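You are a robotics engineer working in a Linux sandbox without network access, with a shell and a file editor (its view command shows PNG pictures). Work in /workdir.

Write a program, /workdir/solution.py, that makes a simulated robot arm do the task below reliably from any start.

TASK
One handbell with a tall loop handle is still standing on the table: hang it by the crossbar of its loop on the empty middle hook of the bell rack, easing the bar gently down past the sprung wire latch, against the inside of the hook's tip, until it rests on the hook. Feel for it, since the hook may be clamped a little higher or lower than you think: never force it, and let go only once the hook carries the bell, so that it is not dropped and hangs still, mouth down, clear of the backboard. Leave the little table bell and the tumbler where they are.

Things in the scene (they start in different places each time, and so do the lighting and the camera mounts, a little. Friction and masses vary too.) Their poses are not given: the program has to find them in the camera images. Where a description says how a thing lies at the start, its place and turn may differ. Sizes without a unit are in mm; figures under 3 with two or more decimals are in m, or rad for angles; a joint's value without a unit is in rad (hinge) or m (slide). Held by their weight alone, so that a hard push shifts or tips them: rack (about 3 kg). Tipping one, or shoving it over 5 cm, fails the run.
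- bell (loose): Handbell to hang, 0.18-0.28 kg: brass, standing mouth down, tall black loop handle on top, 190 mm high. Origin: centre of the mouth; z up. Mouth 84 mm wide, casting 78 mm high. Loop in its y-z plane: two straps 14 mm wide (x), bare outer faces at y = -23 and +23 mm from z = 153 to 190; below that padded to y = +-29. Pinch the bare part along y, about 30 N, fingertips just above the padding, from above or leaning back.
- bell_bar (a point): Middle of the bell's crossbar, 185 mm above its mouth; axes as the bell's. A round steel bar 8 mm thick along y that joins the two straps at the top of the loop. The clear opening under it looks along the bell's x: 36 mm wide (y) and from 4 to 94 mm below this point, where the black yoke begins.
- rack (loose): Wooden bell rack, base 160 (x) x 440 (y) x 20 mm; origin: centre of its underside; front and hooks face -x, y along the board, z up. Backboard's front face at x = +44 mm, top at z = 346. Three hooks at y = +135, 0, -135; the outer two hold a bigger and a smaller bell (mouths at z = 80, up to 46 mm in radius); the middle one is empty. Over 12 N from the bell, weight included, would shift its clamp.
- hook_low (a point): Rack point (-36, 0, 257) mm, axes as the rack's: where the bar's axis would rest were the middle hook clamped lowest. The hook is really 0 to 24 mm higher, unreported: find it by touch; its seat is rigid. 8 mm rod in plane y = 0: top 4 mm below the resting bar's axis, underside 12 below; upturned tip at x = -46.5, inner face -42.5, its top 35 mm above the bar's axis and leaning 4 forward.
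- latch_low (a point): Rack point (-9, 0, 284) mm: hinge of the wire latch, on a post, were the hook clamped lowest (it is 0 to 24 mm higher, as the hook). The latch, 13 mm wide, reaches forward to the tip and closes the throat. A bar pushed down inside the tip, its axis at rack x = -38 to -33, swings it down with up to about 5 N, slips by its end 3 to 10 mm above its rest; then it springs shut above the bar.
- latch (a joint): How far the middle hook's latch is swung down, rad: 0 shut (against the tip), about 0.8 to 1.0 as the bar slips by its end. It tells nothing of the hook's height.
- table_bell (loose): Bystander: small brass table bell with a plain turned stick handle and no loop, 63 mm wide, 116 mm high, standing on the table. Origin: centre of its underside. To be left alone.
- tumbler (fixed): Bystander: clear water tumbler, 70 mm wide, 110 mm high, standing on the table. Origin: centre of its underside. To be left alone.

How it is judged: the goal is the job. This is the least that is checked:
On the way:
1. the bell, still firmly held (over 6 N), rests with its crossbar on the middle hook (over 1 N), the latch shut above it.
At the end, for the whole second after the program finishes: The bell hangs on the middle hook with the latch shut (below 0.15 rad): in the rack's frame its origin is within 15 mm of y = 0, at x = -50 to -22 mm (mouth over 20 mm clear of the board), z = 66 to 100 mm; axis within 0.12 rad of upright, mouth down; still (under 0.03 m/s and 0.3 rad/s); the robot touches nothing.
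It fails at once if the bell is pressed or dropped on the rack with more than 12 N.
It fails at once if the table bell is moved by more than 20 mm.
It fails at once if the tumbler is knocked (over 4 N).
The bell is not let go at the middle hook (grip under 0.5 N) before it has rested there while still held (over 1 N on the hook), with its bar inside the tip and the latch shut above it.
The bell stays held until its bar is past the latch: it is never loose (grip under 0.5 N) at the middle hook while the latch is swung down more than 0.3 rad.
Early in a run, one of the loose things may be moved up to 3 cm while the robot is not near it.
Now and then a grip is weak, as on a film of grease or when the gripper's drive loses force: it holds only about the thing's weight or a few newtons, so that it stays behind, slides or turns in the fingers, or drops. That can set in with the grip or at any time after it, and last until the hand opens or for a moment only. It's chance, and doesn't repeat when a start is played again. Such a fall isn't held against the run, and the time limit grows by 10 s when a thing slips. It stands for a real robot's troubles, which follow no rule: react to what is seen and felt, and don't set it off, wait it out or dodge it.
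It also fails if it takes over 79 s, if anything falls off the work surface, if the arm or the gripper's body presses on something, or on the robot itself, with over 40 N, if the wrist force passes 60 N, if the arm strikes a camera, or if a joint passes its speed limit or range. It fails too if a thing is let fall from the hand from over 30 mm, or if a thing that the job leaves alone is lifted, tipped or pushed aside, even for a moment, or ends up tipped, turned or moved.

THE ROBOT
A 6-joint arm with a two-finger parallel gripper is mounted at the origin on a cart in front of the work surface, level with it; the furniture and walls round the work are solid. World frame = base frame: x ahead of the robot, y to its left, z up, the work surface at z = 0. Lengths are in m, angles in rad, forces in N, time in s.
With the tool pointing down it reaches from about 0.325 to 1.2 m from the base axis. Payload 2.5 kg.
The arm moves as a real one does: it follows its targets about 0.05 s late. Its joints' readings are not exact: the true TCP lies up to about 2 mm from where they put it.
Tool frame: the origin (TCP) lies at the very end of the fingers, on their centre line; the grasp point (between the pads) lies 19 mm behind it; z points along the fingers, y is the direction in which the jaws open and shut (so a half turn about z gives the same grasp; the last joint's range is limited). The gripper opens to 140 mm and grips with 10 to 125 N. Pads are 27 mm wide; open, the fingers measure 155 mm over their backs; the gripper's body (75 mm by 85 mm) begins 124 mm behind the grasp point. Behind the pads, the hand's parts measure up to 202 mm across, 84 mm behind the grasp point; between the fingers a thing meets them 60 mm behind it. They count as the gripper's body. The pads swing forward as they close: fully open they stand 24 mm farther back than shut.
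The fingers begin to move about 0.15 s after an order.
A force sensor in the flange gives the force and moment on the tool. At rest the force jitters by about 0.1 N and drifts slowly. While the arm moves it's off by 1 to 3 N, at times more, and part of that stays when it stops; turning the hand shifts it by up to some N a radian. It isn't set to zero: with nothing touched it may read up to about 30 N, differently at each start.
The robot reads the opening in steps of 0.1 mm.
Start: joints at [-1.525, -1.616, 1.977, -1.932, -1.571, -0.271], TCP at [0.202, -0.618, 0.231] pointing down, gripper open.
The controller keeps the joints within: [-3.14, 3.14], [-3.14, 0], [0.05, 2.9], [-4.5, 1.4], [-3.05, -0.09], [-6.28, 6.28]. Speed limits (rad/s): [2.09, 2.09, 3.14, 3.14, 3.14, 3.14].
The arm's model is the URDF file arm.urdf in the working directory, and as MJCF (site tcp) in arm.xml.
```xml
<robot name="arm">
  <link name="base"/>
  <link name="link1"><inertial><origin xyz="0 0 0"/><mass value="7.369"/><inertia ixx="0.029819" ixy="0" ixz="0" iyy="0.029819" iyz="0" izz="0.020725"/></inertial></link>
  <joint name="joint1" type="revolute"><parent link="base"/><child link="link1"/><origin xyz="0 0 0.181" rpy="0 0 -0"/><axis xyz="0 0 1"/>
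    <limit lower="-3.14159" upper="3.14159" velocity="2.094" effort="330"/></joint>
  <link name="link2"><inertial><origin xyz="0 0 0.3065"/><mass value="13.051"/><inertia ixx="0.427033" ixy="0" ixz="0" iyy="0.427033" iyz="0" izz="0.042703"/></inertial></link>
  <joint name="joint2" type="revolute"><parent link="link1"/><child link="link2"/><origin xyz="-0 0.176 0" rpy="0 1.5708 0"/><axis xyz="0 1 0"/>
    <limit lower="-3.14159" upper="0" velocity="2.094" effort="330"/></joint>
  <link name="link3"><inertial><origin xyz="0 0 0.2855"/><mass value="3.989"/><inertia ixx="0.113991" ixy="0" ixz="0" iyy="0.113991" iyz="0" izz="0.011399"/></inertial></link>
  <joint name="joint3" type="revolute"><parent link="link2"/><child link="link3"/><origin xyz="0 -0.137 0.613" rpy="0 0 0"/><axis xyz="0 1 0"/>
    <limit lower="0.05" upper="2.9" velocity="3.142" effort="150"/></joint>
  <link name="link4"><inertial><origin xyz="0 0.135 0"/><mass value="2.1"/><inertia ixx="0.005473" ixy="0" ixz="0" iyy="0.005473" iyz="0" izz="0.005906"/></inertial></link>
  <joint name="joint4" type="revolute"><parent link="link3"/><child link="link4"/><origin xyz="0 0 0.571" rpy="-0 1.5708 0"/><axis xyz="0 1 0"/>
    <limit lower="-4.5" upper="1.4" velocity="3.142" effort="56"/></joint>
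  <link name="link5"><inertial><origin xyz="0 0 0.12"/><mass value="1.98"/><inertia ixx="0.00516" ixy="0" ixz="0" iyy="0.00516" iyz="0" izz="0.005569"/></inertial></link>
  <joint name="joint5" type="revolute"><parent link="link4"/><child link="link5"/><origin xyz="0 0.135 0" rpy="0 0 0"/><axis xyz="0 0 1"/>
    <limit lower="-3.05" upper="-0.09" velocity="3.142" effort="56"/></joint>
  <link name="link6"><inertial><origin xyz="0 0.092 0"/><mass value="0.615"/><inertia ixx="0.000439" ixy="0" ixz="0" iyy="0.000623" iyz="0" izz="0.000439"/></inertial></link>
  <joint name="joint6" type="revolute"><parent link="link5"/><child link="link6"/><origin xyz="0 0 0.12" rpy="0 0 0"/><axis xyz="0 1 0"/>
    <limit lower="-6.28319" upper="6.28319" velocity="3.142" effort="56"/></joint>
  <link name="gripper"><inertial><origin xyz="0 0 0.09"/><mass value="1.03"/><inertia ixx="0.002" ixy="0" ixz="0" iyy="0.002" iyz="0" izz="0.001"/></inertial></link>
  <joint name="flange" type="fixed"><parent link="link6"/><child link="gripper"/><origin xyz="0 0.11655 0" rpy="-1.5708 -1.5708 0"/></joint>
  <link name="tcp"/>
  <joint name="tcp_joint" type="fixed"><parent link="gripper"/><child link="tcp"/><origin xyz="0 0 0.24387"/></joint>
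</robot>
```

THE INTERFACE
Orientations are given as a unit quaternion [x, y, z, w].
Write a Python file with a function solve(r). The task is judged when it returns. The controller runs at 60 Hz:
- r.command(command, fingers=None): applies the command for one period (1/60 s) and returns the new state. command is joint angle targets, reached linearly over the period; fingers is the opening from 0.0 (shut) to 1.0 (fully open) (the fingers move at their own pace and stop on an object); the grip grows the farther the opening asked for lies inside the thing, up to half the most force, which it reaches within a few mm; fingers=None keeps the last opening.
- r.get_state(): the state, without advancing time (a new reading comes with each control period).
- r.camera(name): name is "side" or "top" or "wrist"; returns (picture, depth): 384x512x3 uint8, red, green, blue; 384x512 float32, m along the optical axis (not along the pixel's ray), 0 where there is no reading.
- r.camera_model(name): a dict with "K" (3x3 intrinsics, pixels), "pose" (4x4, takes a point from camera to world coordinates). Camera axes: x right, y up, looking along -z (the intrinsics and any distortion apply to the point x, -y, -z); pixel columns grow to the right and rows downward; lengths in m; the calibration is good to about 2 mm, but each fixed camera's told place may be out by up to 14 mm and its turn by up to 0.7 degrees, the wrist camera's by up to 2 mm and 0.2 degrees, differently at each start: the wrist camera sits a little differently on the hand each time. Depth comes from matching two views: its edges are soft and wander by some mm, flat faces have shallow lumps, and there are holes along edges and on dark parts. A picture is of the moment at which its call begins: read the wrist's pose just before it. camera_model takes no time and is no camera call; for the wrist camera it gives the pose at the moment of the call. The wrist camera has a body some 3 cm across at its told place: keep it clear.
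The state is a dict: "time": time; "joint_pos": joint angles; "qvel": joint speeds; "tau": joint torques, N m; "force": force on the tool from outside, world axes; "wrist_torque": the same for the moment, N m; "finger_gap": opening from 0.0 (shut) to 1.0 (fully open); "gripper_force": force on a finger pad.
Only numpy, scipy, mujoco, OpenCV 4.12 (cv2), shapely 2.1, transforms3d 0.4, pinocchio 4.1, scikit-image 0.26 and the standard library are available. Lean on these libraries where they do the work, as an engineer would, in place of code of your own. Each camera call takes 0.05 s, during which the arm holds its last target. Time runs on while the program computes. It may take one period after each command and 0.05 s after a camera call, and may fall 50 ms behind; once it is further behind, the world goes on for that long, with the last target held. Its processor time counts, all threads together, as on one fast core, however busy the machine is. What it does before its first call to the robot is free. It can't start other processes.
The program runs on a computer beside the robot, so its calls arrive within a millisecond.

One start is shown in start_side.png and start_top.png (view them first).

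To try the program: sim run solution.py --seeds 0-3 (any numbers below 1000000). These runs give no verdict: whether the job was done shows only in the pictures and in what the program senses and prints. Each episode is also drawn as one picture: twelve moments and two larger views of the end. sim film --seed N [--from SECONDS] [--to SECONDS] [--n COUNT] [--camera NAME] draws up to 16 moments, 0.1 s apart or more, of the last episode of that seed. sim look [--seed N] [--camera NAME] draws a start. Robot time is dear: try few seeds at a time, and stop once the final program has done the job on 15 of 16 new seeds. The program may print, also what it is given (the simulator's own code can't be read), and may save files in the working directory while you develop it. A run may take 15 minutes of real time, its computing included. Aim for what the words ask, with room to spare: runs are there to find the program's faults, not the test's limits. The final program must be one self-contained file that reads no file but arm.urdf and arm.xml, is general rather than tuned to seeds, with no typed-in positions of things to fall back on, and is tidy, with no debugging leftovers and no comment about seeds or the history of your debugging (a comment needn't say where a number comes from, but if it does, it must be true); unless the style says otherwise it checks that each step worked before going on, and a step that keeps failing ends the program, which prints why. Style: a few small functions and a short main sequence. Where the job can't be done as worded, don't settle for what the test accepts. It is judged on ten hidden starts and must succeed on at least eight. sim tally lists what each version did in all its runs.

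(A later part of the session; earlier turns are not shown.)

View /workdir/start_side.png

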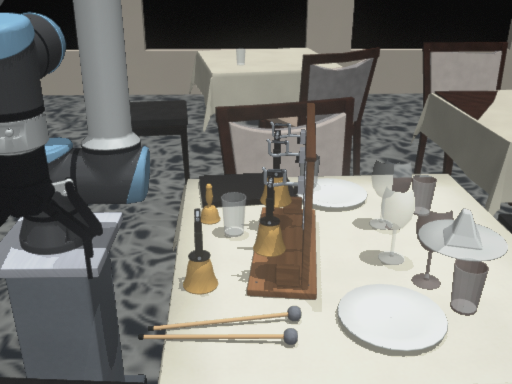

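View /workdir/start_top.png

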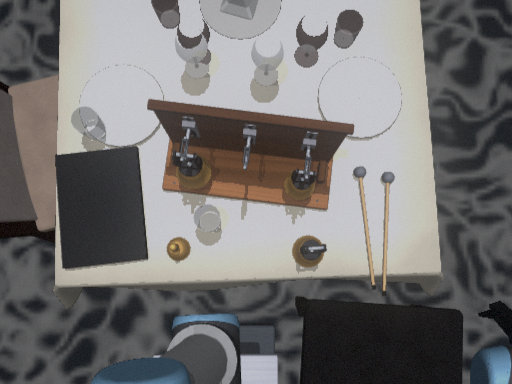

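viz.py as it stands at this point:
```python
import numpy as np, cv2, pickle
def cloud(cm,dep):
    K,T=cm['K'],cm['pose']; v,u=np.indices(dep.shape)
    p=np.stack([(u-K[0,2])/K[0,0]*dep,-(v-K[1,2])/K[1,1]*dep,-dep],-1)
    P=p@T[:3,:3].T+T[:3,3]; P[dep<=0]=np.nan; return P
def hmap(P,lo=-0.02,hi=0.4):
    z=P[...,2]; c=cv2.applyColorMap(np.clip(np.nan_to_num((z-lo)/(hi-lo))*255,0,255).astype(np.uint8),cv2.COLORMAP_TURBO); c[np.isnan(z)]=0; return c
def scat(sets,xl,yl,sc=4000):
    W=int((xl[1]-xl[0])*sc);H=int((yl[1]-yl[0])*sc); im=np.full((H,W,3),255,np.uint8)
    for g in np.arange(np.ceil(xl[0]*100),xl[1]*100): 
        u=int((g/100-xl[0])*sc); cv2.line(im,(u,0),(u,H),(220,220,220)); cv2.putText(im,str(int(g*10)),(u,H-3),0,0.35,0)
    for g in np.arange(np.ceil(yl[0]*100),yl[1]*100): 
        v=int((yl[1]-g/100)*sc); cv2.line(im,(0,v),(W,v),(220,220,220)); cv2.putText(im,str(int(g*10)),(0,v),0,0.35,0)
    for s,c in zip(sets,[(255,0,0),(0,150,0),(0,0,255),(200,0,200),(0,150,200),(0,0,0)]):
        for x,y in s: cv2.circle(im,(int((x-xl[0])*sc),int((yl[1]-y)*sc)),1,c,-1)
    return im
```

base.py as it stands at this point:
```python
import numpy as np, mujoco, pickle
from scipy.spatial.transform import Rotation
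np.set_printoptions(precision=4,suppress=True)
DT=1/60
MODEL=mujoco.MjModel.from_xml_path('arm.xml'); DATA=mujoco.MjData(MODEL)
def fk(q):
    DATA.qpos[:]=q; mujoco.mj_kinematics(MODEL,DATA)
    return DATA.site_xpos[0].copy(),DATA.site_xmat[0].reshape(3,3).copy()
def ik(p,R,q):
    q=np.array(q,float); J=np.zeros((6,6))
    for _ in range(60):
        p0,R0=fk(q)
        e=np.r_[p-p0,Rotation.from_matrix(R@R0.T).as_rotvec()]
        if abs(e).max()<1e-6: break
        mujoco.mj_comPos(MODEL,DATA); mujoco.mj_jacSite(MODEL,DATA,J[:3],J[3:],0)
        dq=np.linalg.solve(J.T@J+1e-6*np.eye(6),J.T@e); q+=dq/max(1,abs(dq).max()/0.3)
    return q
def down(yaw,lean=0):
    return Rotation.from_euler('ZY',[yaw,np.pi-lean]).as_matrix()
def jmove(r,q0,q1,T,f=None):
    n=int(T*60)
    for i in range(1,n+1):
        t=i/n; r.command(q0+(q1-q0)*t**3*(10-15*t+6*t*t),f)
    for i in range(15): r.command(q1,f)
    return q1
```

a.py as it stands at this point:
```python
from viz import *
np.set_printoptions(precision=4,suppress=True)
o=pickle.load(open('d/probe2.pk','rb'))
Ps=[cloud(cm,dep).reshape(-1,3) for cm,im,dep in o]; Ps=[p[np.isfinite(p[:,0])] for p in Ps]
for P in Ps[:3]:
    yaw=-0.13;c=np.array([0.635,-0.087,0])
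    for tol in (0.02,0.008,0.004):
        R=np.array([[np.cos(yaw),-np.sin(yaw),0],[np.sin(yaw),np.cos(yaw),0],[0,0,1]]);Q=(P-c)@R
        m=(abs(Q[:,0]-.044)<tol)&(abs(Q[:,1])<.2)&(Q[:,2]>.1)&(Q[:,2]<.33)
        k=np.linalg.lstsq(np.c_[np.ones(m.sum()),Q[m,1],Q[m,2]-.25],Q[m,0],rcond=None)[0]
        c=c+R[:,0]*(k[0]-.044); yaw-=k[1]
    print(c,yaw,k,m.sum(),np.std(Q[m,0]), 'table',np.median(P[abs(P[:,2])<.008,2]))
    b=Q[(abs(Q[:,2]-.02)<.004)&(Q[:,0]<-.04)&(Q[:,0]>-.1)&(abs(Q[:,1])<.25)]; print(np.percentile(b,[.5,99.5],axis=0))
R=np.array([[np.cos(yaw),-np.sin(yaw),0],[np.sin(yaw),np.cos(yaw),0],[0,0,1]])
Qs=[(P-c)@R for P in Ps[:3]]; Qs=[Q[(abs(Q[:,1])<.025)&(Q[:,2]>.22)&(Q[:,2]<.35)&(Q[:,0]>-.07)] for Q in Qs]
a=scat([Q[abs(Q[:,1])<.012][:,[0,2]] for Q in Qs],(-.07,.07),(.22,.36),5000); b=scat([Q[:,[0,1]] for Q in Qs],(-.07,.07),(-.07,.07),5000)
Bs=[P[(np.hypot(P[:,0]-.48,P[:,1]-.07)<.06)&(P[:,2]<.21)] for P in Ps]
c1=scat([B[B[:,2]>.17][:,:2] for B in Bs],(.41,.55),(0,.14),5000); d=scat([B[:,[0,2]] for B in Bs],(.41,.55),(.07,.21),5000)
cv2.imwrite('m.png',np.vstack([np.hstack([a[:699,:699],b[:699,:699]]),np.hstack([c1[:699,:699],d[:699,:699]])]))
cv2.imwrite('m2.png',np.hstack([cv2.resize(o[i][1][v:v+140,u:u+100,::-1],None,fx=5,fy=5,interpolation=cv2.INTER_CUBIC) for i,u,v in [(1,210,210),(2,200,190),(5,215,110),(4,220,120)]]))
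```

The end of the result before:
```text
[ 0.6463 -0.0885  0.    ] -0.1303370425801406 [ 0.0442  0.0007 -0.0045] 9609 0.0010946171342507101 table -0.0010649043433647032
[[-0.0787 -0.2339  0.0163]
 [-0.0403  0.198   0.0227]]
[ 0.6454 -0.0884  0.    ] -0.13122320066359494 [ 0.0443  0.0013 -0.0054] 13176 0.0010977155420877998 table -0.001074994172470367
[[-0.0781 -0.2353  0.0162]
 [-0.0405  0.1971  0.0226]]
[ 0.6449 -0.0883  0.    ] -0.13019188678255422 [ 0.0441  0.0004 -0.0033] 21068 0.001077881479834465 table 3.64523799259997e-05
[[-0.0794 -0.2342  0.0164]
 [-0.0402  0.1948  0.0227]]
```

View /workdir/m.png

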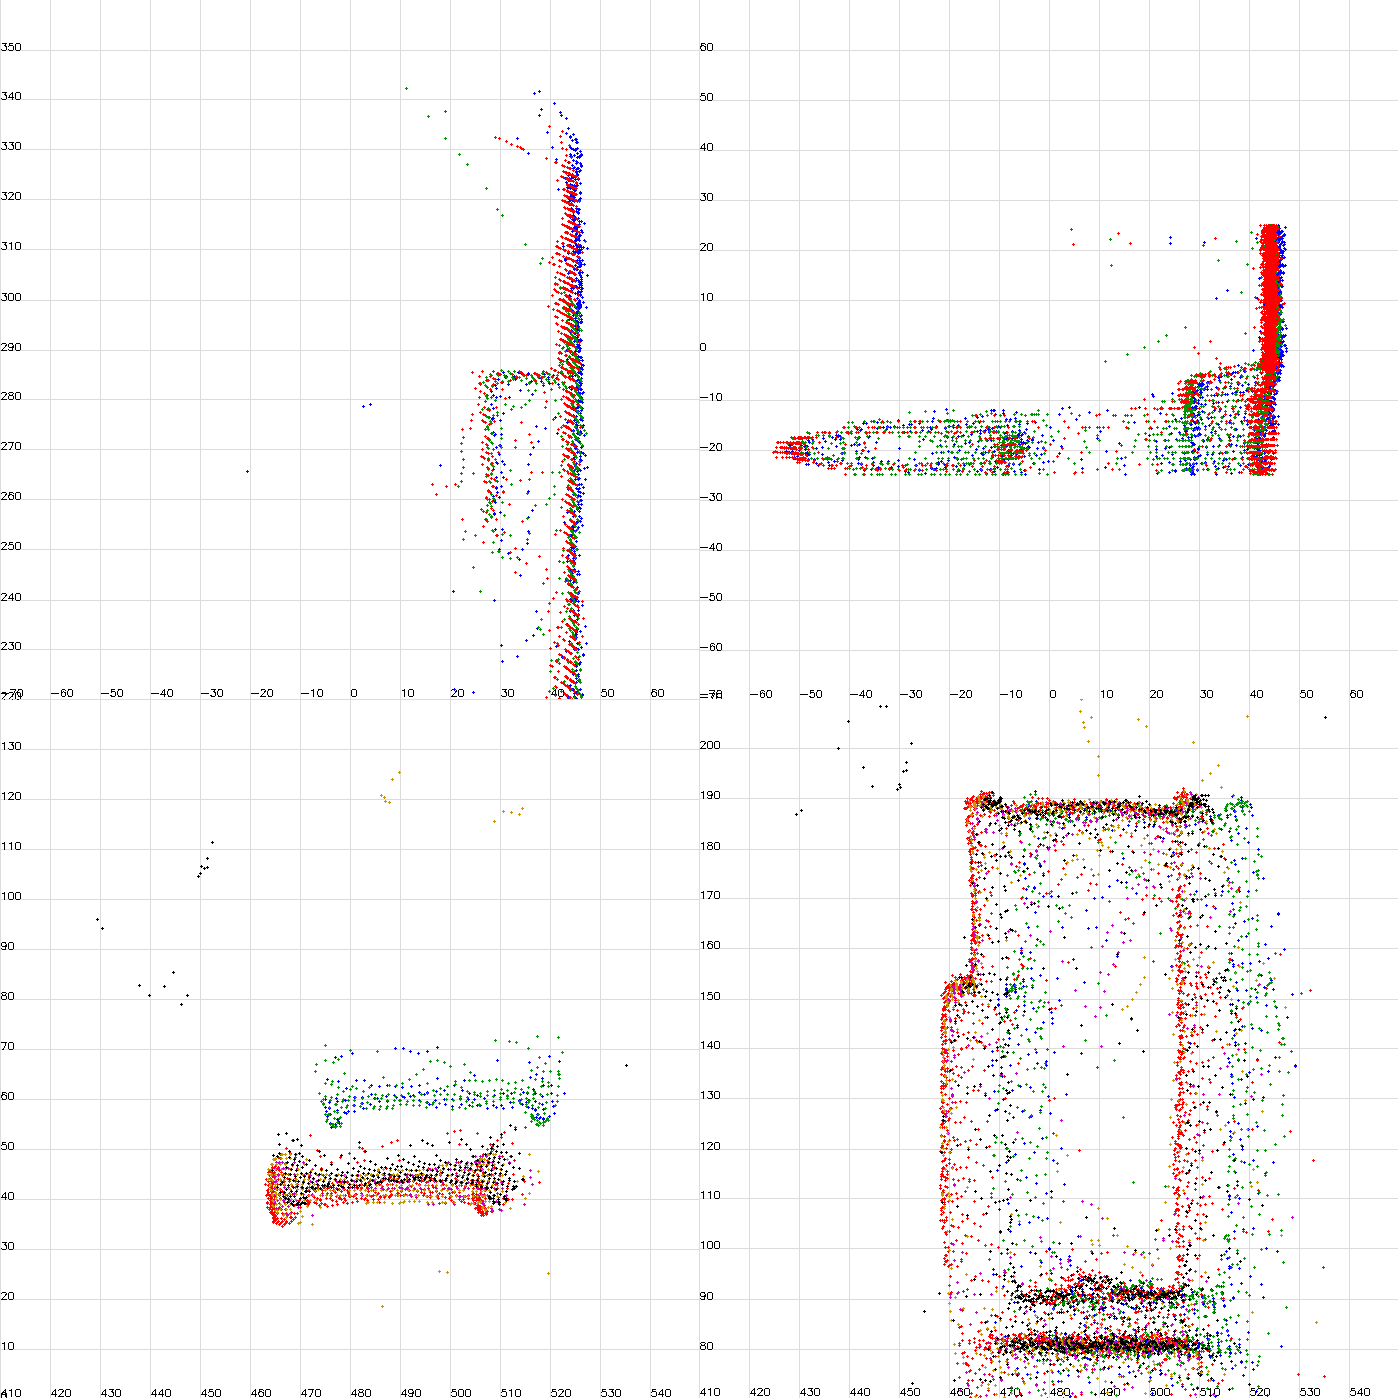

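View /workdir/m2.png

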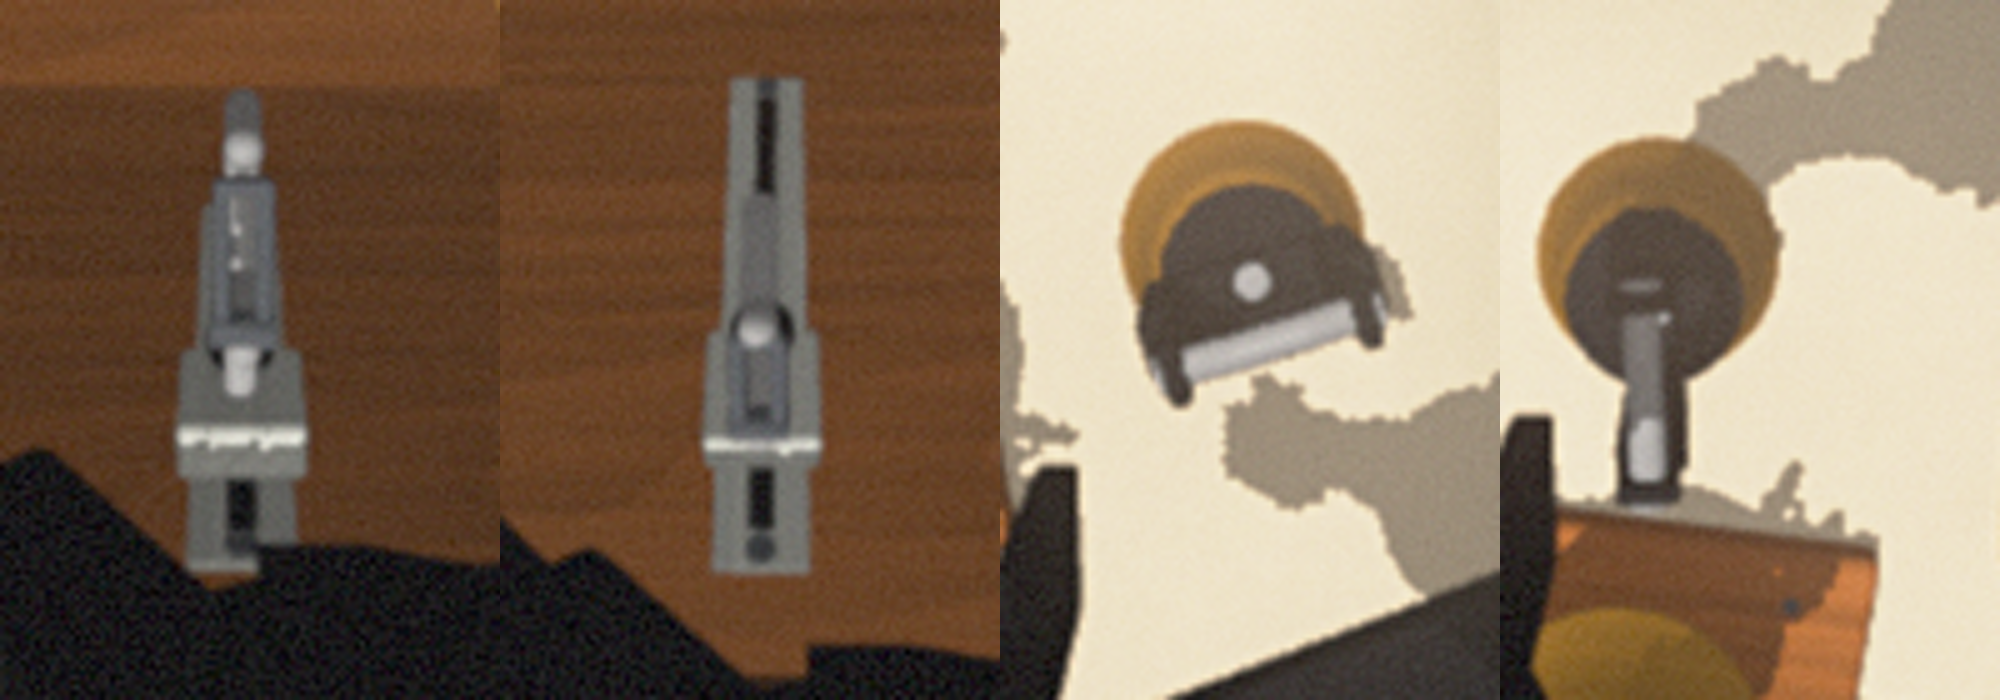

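```bash
cd /workdir; sed -i 's/c=np.array(\[0.635,-0.087,0\])/c=np.array([0.635,-0.106,0])/' a.py; python a.py >/dev/null; python -c "
import cv2; cv2.imwrite('m.png',cv2.imread('m.png')[:700])"
```

View /workdir/m.png

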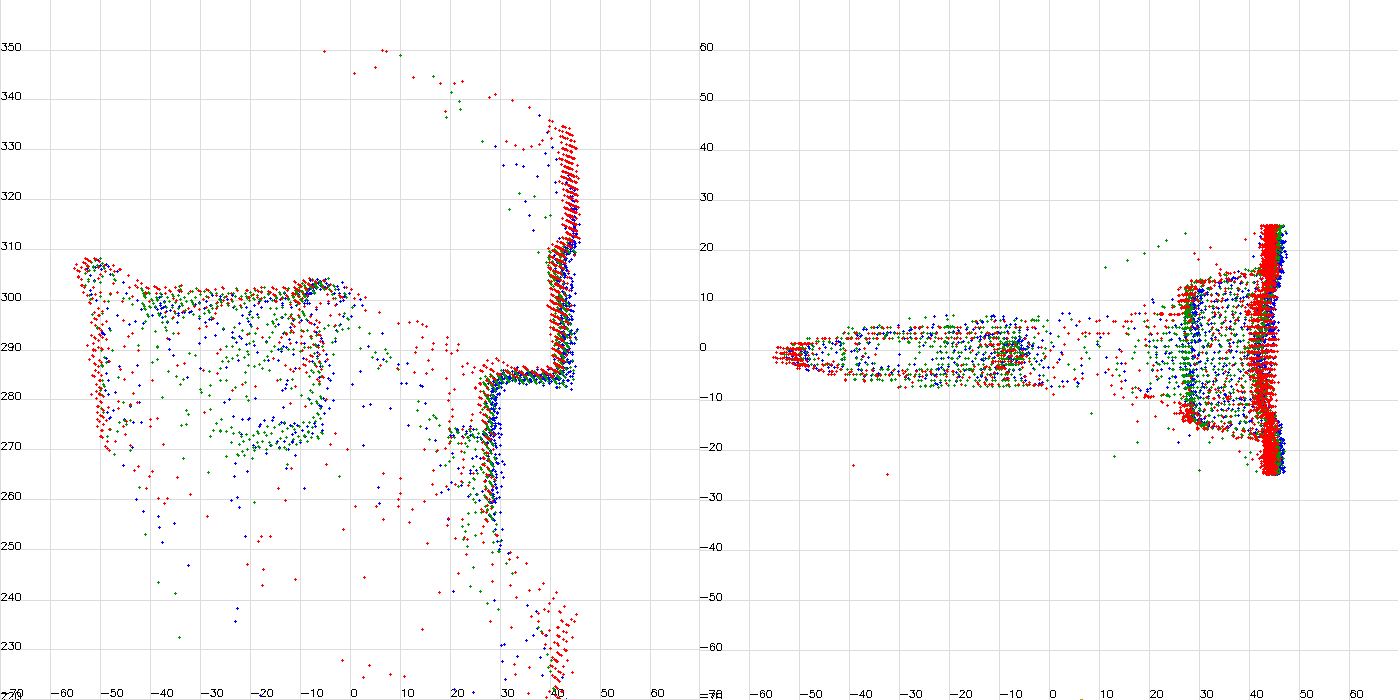

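```bash
cd /workdir; cat > v1.py <<'E'
import mujoco
import numpy as np
from scipy import ndimage
from scipy.spatial.transform import Rotation
from skimage.measure import LineModelND, ransac

RATE = 60
MODEL = mujoco.MjModel.from_xml_path("arm.xml")
DATA = mujoco.MjData(MODEL)
class Failed(Exception): pass
def rot_z(a):
    return np.array([[np.cos(a), -np.sin(a), 0], [np.sin(a), np.cos(a), 0], [0, 0, 1]])
def to_world(frame, p, yaw=0.0):
    return np.r_[frame[:3] + rot_z(frame[3]) @ p, frame[3] + yaw]
def to_local(frame, points):
    return (points - frame[:3]) @ rot_z(frame[3])
def inside(points, low, high):
    return np.all((points > low) & (points < high), axis=-1)
def forward(q):
    DATA.qpos[:] = q
    mujoco.mj_kinematics(MODEL, DATA)
    return DATA.site_xpos[0].copy(), DATA.site_xmat[0].reshape(3, 3).copy()
def inverse(pose, q):
    goal, q, jac = rot_z(pose[3]) @ np.diag([-1.0, 1.0, -1.0]), q.copy(), np.zeros((6, 6))
    for _ in range(20):
        p, rot = forward(q)
        error = np.r_[pose[:3] - p, Rotation.from_matrix(goal @ rot.T).as_rotvec()]
        if np.abs(error).max() < 1e-6:
            return q
        mujoco.mj_comPos(MODEL, DATA)
        mujoco.mj_jacSite(MODEL, DATA, jac[:3], jac[3:], 0)
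        q += np.linalg.solve(jac, error)
    raise Failed("out of reach")
class Arm:
    def __init__(self, r):
        self.r, self.state = r, r.get_state()
        self.q = np.array(self.state["joint_pos"])
        p, rot = forward(self.q)
        self.pose = np.r_[p, np.arctan2(-rot[1, 0], -rot[0, 0])]
        self.opening = 0.14
    def step(self, pose):
        self.pose, self.q = pose, inverse(pose, self.q)
        self.state = self.r.command(self.q, self.opening / 0.14)
    def hold(self, t):
        f=[]
        for _ in range(round(t * RATE)):
            self.step(self.pose); f.append(self.state["force"])
        return np.mean(f,axis=0)
    def move(self, goal, speed=0.3):
        start, delta = self.pose, goal - self.pose
        dist = np.linalg.norm(delta[:3])
        n = int(RATE * max(0.3, 1.875 * dist / speed, 1.3*abs(delta[3]), np.sqrt(5.8*dist/(3*speed))))
        for t in np.linspace(0, 1, n + 1)[1:]:
            self.step(start + delta * t**3 * (10 - 15 * t + 6 * t * t))
    def look(self, name="wrist"):
        self.hold(0.2)
        model = self.r.camera_model(name)
        picture, depth = self.r.camera(name)
        k, pose = model["K"], model["pose"]
        v, u = np.indices(depth.shape)
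        rays = np.dstack([(u - k[0, 2]) / k[0, 0], (k[1, 2] - v) / k[1, 1], -np.ones(depth.shape)])
        depth = np.where(depth > 0, depth, np.nan)
        return (rays * depth[..., None]) @ pose[:3, :3].T + pose[:3, 3], picture
def biggest(mask):
    labels, n = ndimage.label(mask, np.ones((3,3)))
    return labels == 1 + np.argmax(np.bincount(labels.ravel(), minlength=2)[1:])
def spot_rack(points):
    top = points[biggest(inside(points, (0.35, -0.5, 0.32), (1.1, 0.5, 0.38)))][:, :2]
    line = LineModelND(); line.estimate(top)
    centre, along = line.params
    yaw = np.arctan(-along[0] / along[1])
    return to_world(np.r_[centre, 0, yaw], (-0.05, 0, 0))
def fit_rack(points, rack):
    local = to_local(rack, points)
    board = local[inside(local, (-0.015, -0.25, 0.09), (0.11, 0.25, 0.32))][:, :2]
    line, good = ransac(board[::len(board)//1500+1], LineModelND, 2, 0.0025, max_trials=60, rng=0)
    centre, along = line.params
    rack = to_world(to_world(rack, np.r_[centre, 0], np.arctan(-along[0] / along[1])), (-0.044, 0, 0))
    local = to_local(rack, points)
    base = local[inside(local, (-0.078, -0.33, 0.013), (-0.05, 0.33, 0.027))][:, 1]
    ends = np.percentile(base, (0.3, 99.7)); print('ends',ends,ends[1]-ends[0],good.mean(),len(board))
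    return to_world(rack, (0, ends.mean(), 0))
def find_bar(points, rack):
    local = to_local(rack, points)
    top = points[biggest(inside(local, (-0.35, -0.35, 0.18), (-0.095, 0.35, 0.198)))]
    line = LineModelND(); line.estimate(top[:,:2])
    centre, along = line.params
    yaw = (np.arctan2(-along[0], along[1]) - rack[3] + np.pi/2) % np.pi - np.pi/2 + rack[3]
    bar = np.r_[centre, 0, yaw]
    l = to_local(bar, top); e=np.percentile(l[:,1],(2,98))
    mid=l[abs(l[:,1]-e.mean())<0.014]
    print('bar',len(top),e[1]-e[0])
    return to_world(bar,(np.median(mid[:,0]), e.mean(), np.percentile(mid[:,2],75)-0.004))
def creep(arm, d, speed, dist, limit, zero):
    for _ in range(int(dist/speed*RATE)):
        arm.step(arm.pose+np.r_[d,0]*speed/RATE)
        if -(arm.state['force']-zero)@d>limit: return True
    return False
def solve(r):
    arm = Arm(r)
    rack = spot_rack(arm.look("top")[0]); print(rack)
    arm.move(np.r_[arm.pose[:2], 0.40, arm.pose[3]],0.5)
    arm.move(to_world(rack, (-0.09, 0, 0.365)),0.5)
    points,_ = arm.look()
    rack = fit_rack(points, rack); print(rack)
    l = to_local(rack, points); h=l[inside(l,(-0.06,-0.02,0.275),(-0.0,0.02,0.33))]
    tip=h[h[:,0]<-0.044]; rest=np.percentile(tip[:,2],95)-0.035; print('hook',np.median(h[:,1]),rest,np.percentile(h[(h[:,0]>-.04)&(h[:,0]<-.015),2],75)-.028)
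    bar = find_bar(points, rack); print(bar)
    arm.opening=0.066
    arm.move(np.r_[bar[:2],0.365,bar[3]],0.4)
    arm.move(np.r_[bar[:2],0.225,bar[3]],0.4)
    bar = find_bar(arm.look()[0], rack); print(bar)
    arm.move(np.r_[bar[:2],0.205,bar[3]])
    bar = find_bar(arm.look()[0], rack); print(bar)
    arm.move(bar-[0,0,0.030,0],0.15); arm.look()
    for i in range(150):
        arm.opening-= (0.025 if arm.opening>0.049 else 0.004)/RATE; arm.step(arm.pose)
        if arm.state['gripper_force']>24: break
    arm.hold(0.3); arm.look(); print('grip',arm.opening,arm.state['finger_gap']*.14,arm.state['gripper_force'])
    arm.move(arm.pose+[0,0,0.015,0],0.1); arm.look()
    arm.move(np.r_[arm.pose[:2],0.31,arm.pose[3]],0.2); arm.look()
    arm.move(to_world(rack,(-0.14,0,0.31)),0.2)
    rack=fit_rack(arm.look()[0],rack); print(rack)
    arm.move(to_world(rack,(-0.075,0,rest+0.055-0.03)),0.15); arm.look()
    arm.move(to_world(rack,(-0.034,0,rest+0.055-0.03)),0.06); arm.look()
    arm.move(to_world(rack,(-0.034,0,rest+0.040-0.03)),0.04); arm.hold(0.3); z0=arm.hold(0.3)
    X=rot_z(rack[3])[:,0]; D=np.array([0,0,-1.])
    print('down',arm.state['time'],creep(arm,D,0.008,0.016,5,z0)); arm.hold(0.2); z=arm.hold(0.3); arm.look()
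    print('tip',arm.state['time'],creep(arm,-X,0.002,0.009,2,z),to_local(rack,arm.pose[:3])); arm.hold(0.5)
    arm.move(arm.pose+np.r_[X*0.002,0]); arm.hold(0.3)
    print('seat',arm.state['time'],creep(arm,D,0.003,0.03,5.5,z0),to_local(rack,arm.pose[:3]),rest-0.03); arm.hold(0.5); arm.look()
    for i in range(60):
        arm.opening+=0.025/RATE; arm.step(arm.pose)
    arm.hold(0.3); arm.look()
    arm.move(arm.pose+[0,0,0.08,0],0.15)
    for i in range(8): arm.look()
E
cat > wrap.py <<'E'


_solve = solve
def solve(r):
    import pickle, time, os
    np.set_printoptions(precision=4, suppress=True)
    log = {'s': [], 'im': []}
    class P:
        def __getattr__(self, k): return getattr(r, k)
        def command(self, q, fingers=None):
            s = r.command(q, fingers); log['s'].append((s, np.array(q), fingers)); return s
        def camera(self, n):
            s = r.get_state(); cm = r.camera_model(n); o = r.camera(n); log['im'].append((n, s, cm) + tuple(o)); return o
    try: _solve(P())
    finally:
        n = len([f for f in os.listdir('d') if f.startswith('log')])
        print('LOG', n, 'end', r.get_state()['time']); pickle.dump(log, open(f'd/log{n}.pk', 'wb'))
E
cat v1.py wrap.py > dev.py; sim run dev.py --seeds 2; python -c "import matplotlib"
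```

```text
seed 2: ran (40.63 s, 0.07 s of it while the program computed)
  peaks (forces smoothed over 0.04 s; joint_speed as a share of its limit): {'wrist_N': 7.02, 'joint_speed': 0.72}
  printed:
    /workdir/dev.py:69: FutureWarning: Calling ``LineModelND()`` (without arguments) has been deprecated since version 0.26 and will be removed in version 2.2; see help for ``LineModelND``.
      line = LineModelND(); line.estimate(top)
    /workdir/dev.py:69: FutureWarning: `estimate` is deprecated since version 0.26 and will be removed in version 2.2. Please use `LineModelND.from_estimate` class constructor instead.
      line = LineModelND(); line.estimate(top)
    /workdir/dev.py:70: FutureWarning: `params` is deprecated since version 0.26 and will be removed in version 2.2. `params` attribute deprecated; use ``origin, direction`` attributes instead.
      centre, along = line.params
    /workdir/dev.py:77: FutureWarning: `params` is deprecated since version 0.26 and will be removed in version 2.2. `params` attribute deprecated; use ``origin, direction`` attributes instead.
      centre, along = line.params
    /workdir/dev.py:86: FutureWarning: Calling ``LineModelND()`` (without arguments) has been deprecated since version 0.26 and will be removed in version 2.2; see help for ``LineModelND``.
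      line = LineModelND(); line.estimate(top[:,:2])
    /workdir/dev.py:86: FutureWarning: `estimate` is deprecated since version 0.26 and will be removed in version 2.2. Please use `LineModelND.from_estimate` class constructor instead.
      line = LineModelND(); line.estimate(top[:,:2])
    /workdir/dev.py:87: FutureWarning: `params` is deprecated since version 0.26 and will be removed in version 2.2. `params` attribute deprecated; use ``origin, direction`` attributes instead.
      centre, along = line.params
    /workdir/dev.py:77: FutureWarning: `params` is deprecated since version 0.26 and will be removed in version 2.2. `params` attribute deprecated; use ``origin, direction`` attributes instead.
      centre, along = line.params
    [ 0.6535 -0.1059  0.     -0.125 ]
    ends [-0.324   0.3281] 0.6521017240145517 0.8179824561403509 15046
    [ 0.6598 -0.0723  0.     -0.125 ]
    hook -0.011523653188282804 0.2709528137321928 0.2710237946674988
    bar 148 0.04581215272303353
    [ 0.4588 -0.1401  0.1843 -1.4643]
    bar 325 0.044781583741514364
    [ 0.4562 -0.141   0.1845 -1.4761]
    bar 377 0.04532838931298658
    [ 0.4561 -0.1413  0.1847 -1.4691]
    grip 0.04384999999999998 0.045016 33.01392808556557
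    ends [-0.278   0.3293] 0.6072384864868721 0.8963328631875882 7090
    [ 0.6568 -0.0945  0.     -0.1269]
    down 19.3167 False
    tip 22.0167 True [-0.04   0.     0.265]
    seat 26.1833 True [-0.038   0.      0.2417] 0.24095281373219282
    LOG 0 end 39.25
seed 2 drawn, picture: /workdir/pics/film_3_2.png
1 run
Traceback (most recent call last):
  File "<string>", line 1, in <module>
    import matplotlib
ModuleNotFoundError: No module named 'matplotlib'
```

View /workdir/pics/film_3_2.png

```bash
cd /workdir; cat >> viz.py <<'E'
def plot(t,ys,names,W=1800,H=220):
    out=[]
    for y,n in zip(ys,names):
        y=np.array(y).reshape(len(t),-1); im=np.full((H,W,3),255,np.uint8); lo,hi=y.min()-1e-6,y.max()+1e-6
        for g in range(int(t[0])+1,int(t[-1])+1):
            u=int((g-t[0])/(t[-1]-t[0])*W); cv2.line(im,(u,0),(u,H),(225,225,225)); cv2.putText(im,str(g),(u,H-3),0,.4,0)
        for g in np.linspace(lo,hi,6):
            v=int((hi-g)/(hi-lo)*(H-20)+10); cv2.line(im,(0,v),(W,v),(225,225,225)); cv2.putText(im,'%.4g'%g,(0,v+4),0,.4,0)
        for k,c in zip(y.T,[(0,0,255),(0,150,0),(255,0,0)]):
            cv2.polylines(im,[np.c_[(t-t[0])/(t[-1]-t[0])*W,(hi-k)/(hi-lo)*(H-20)+10].astype(np.int32)],False,c)
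        cv2.putText(im,n,(100,15),0,.6,0); cv2.line(im,(0,H-1),(W,H-1),0); out.append(im)
    return np.vstack(out)
E
cat > pl.py <<'E'
import sys
from viz import *
from base import fk
L=pickle.load(open(f'd/log{sys.argv[1]}.pk','rb')); a,b=float(sys.argv[2]),float(sys.argv[3])
S=[x for x in L['s'] if a<=x[0]['time']<=b]; t=np.array([x[0]['time'] for x in S])
F=np.array([x[0]['force'] for x in S]); M=np.array([x[0]['wrist_torque'] for x in S]); P=np.array([fk(x[0]['joint_pos'])[0] for x in S]); C=np.array([fk(x[1])[0] for x in S])
cv2.imwrite('m.png',plot(t,[F-F[0],M-M[0],(P-P[0])*1e3,(P-C).clip(-.001,.001)*1e3,[x[0]['gripper_force'] for x in S],[(x[0]['finger_gap']*140,x[2]*140) for x in S]],['F','M','P','P-C','grip','gap']))
ims=[]
for n,s,cm,im,d in L['im']:
    if a<=s['time']<=b: im=im[...,::-1].copy(); cv2.putText(im,'%.1f'%s['time'],(5,25),0,.8,(0,0,255),2); ims.append(im)
ims=ims[:16]; ims+=[np.zeros((384,512,3),np.uint8)]*(-len(ims)%4)
if ims: cv2.imwrite('m2.png',np.vstack([np.hstack(ims[i:i+4]) for i in range(0,len(ims),4)]))
E
python pl.py 0 7 39
```

View /workdir/m.png

View /workdir/m2.png

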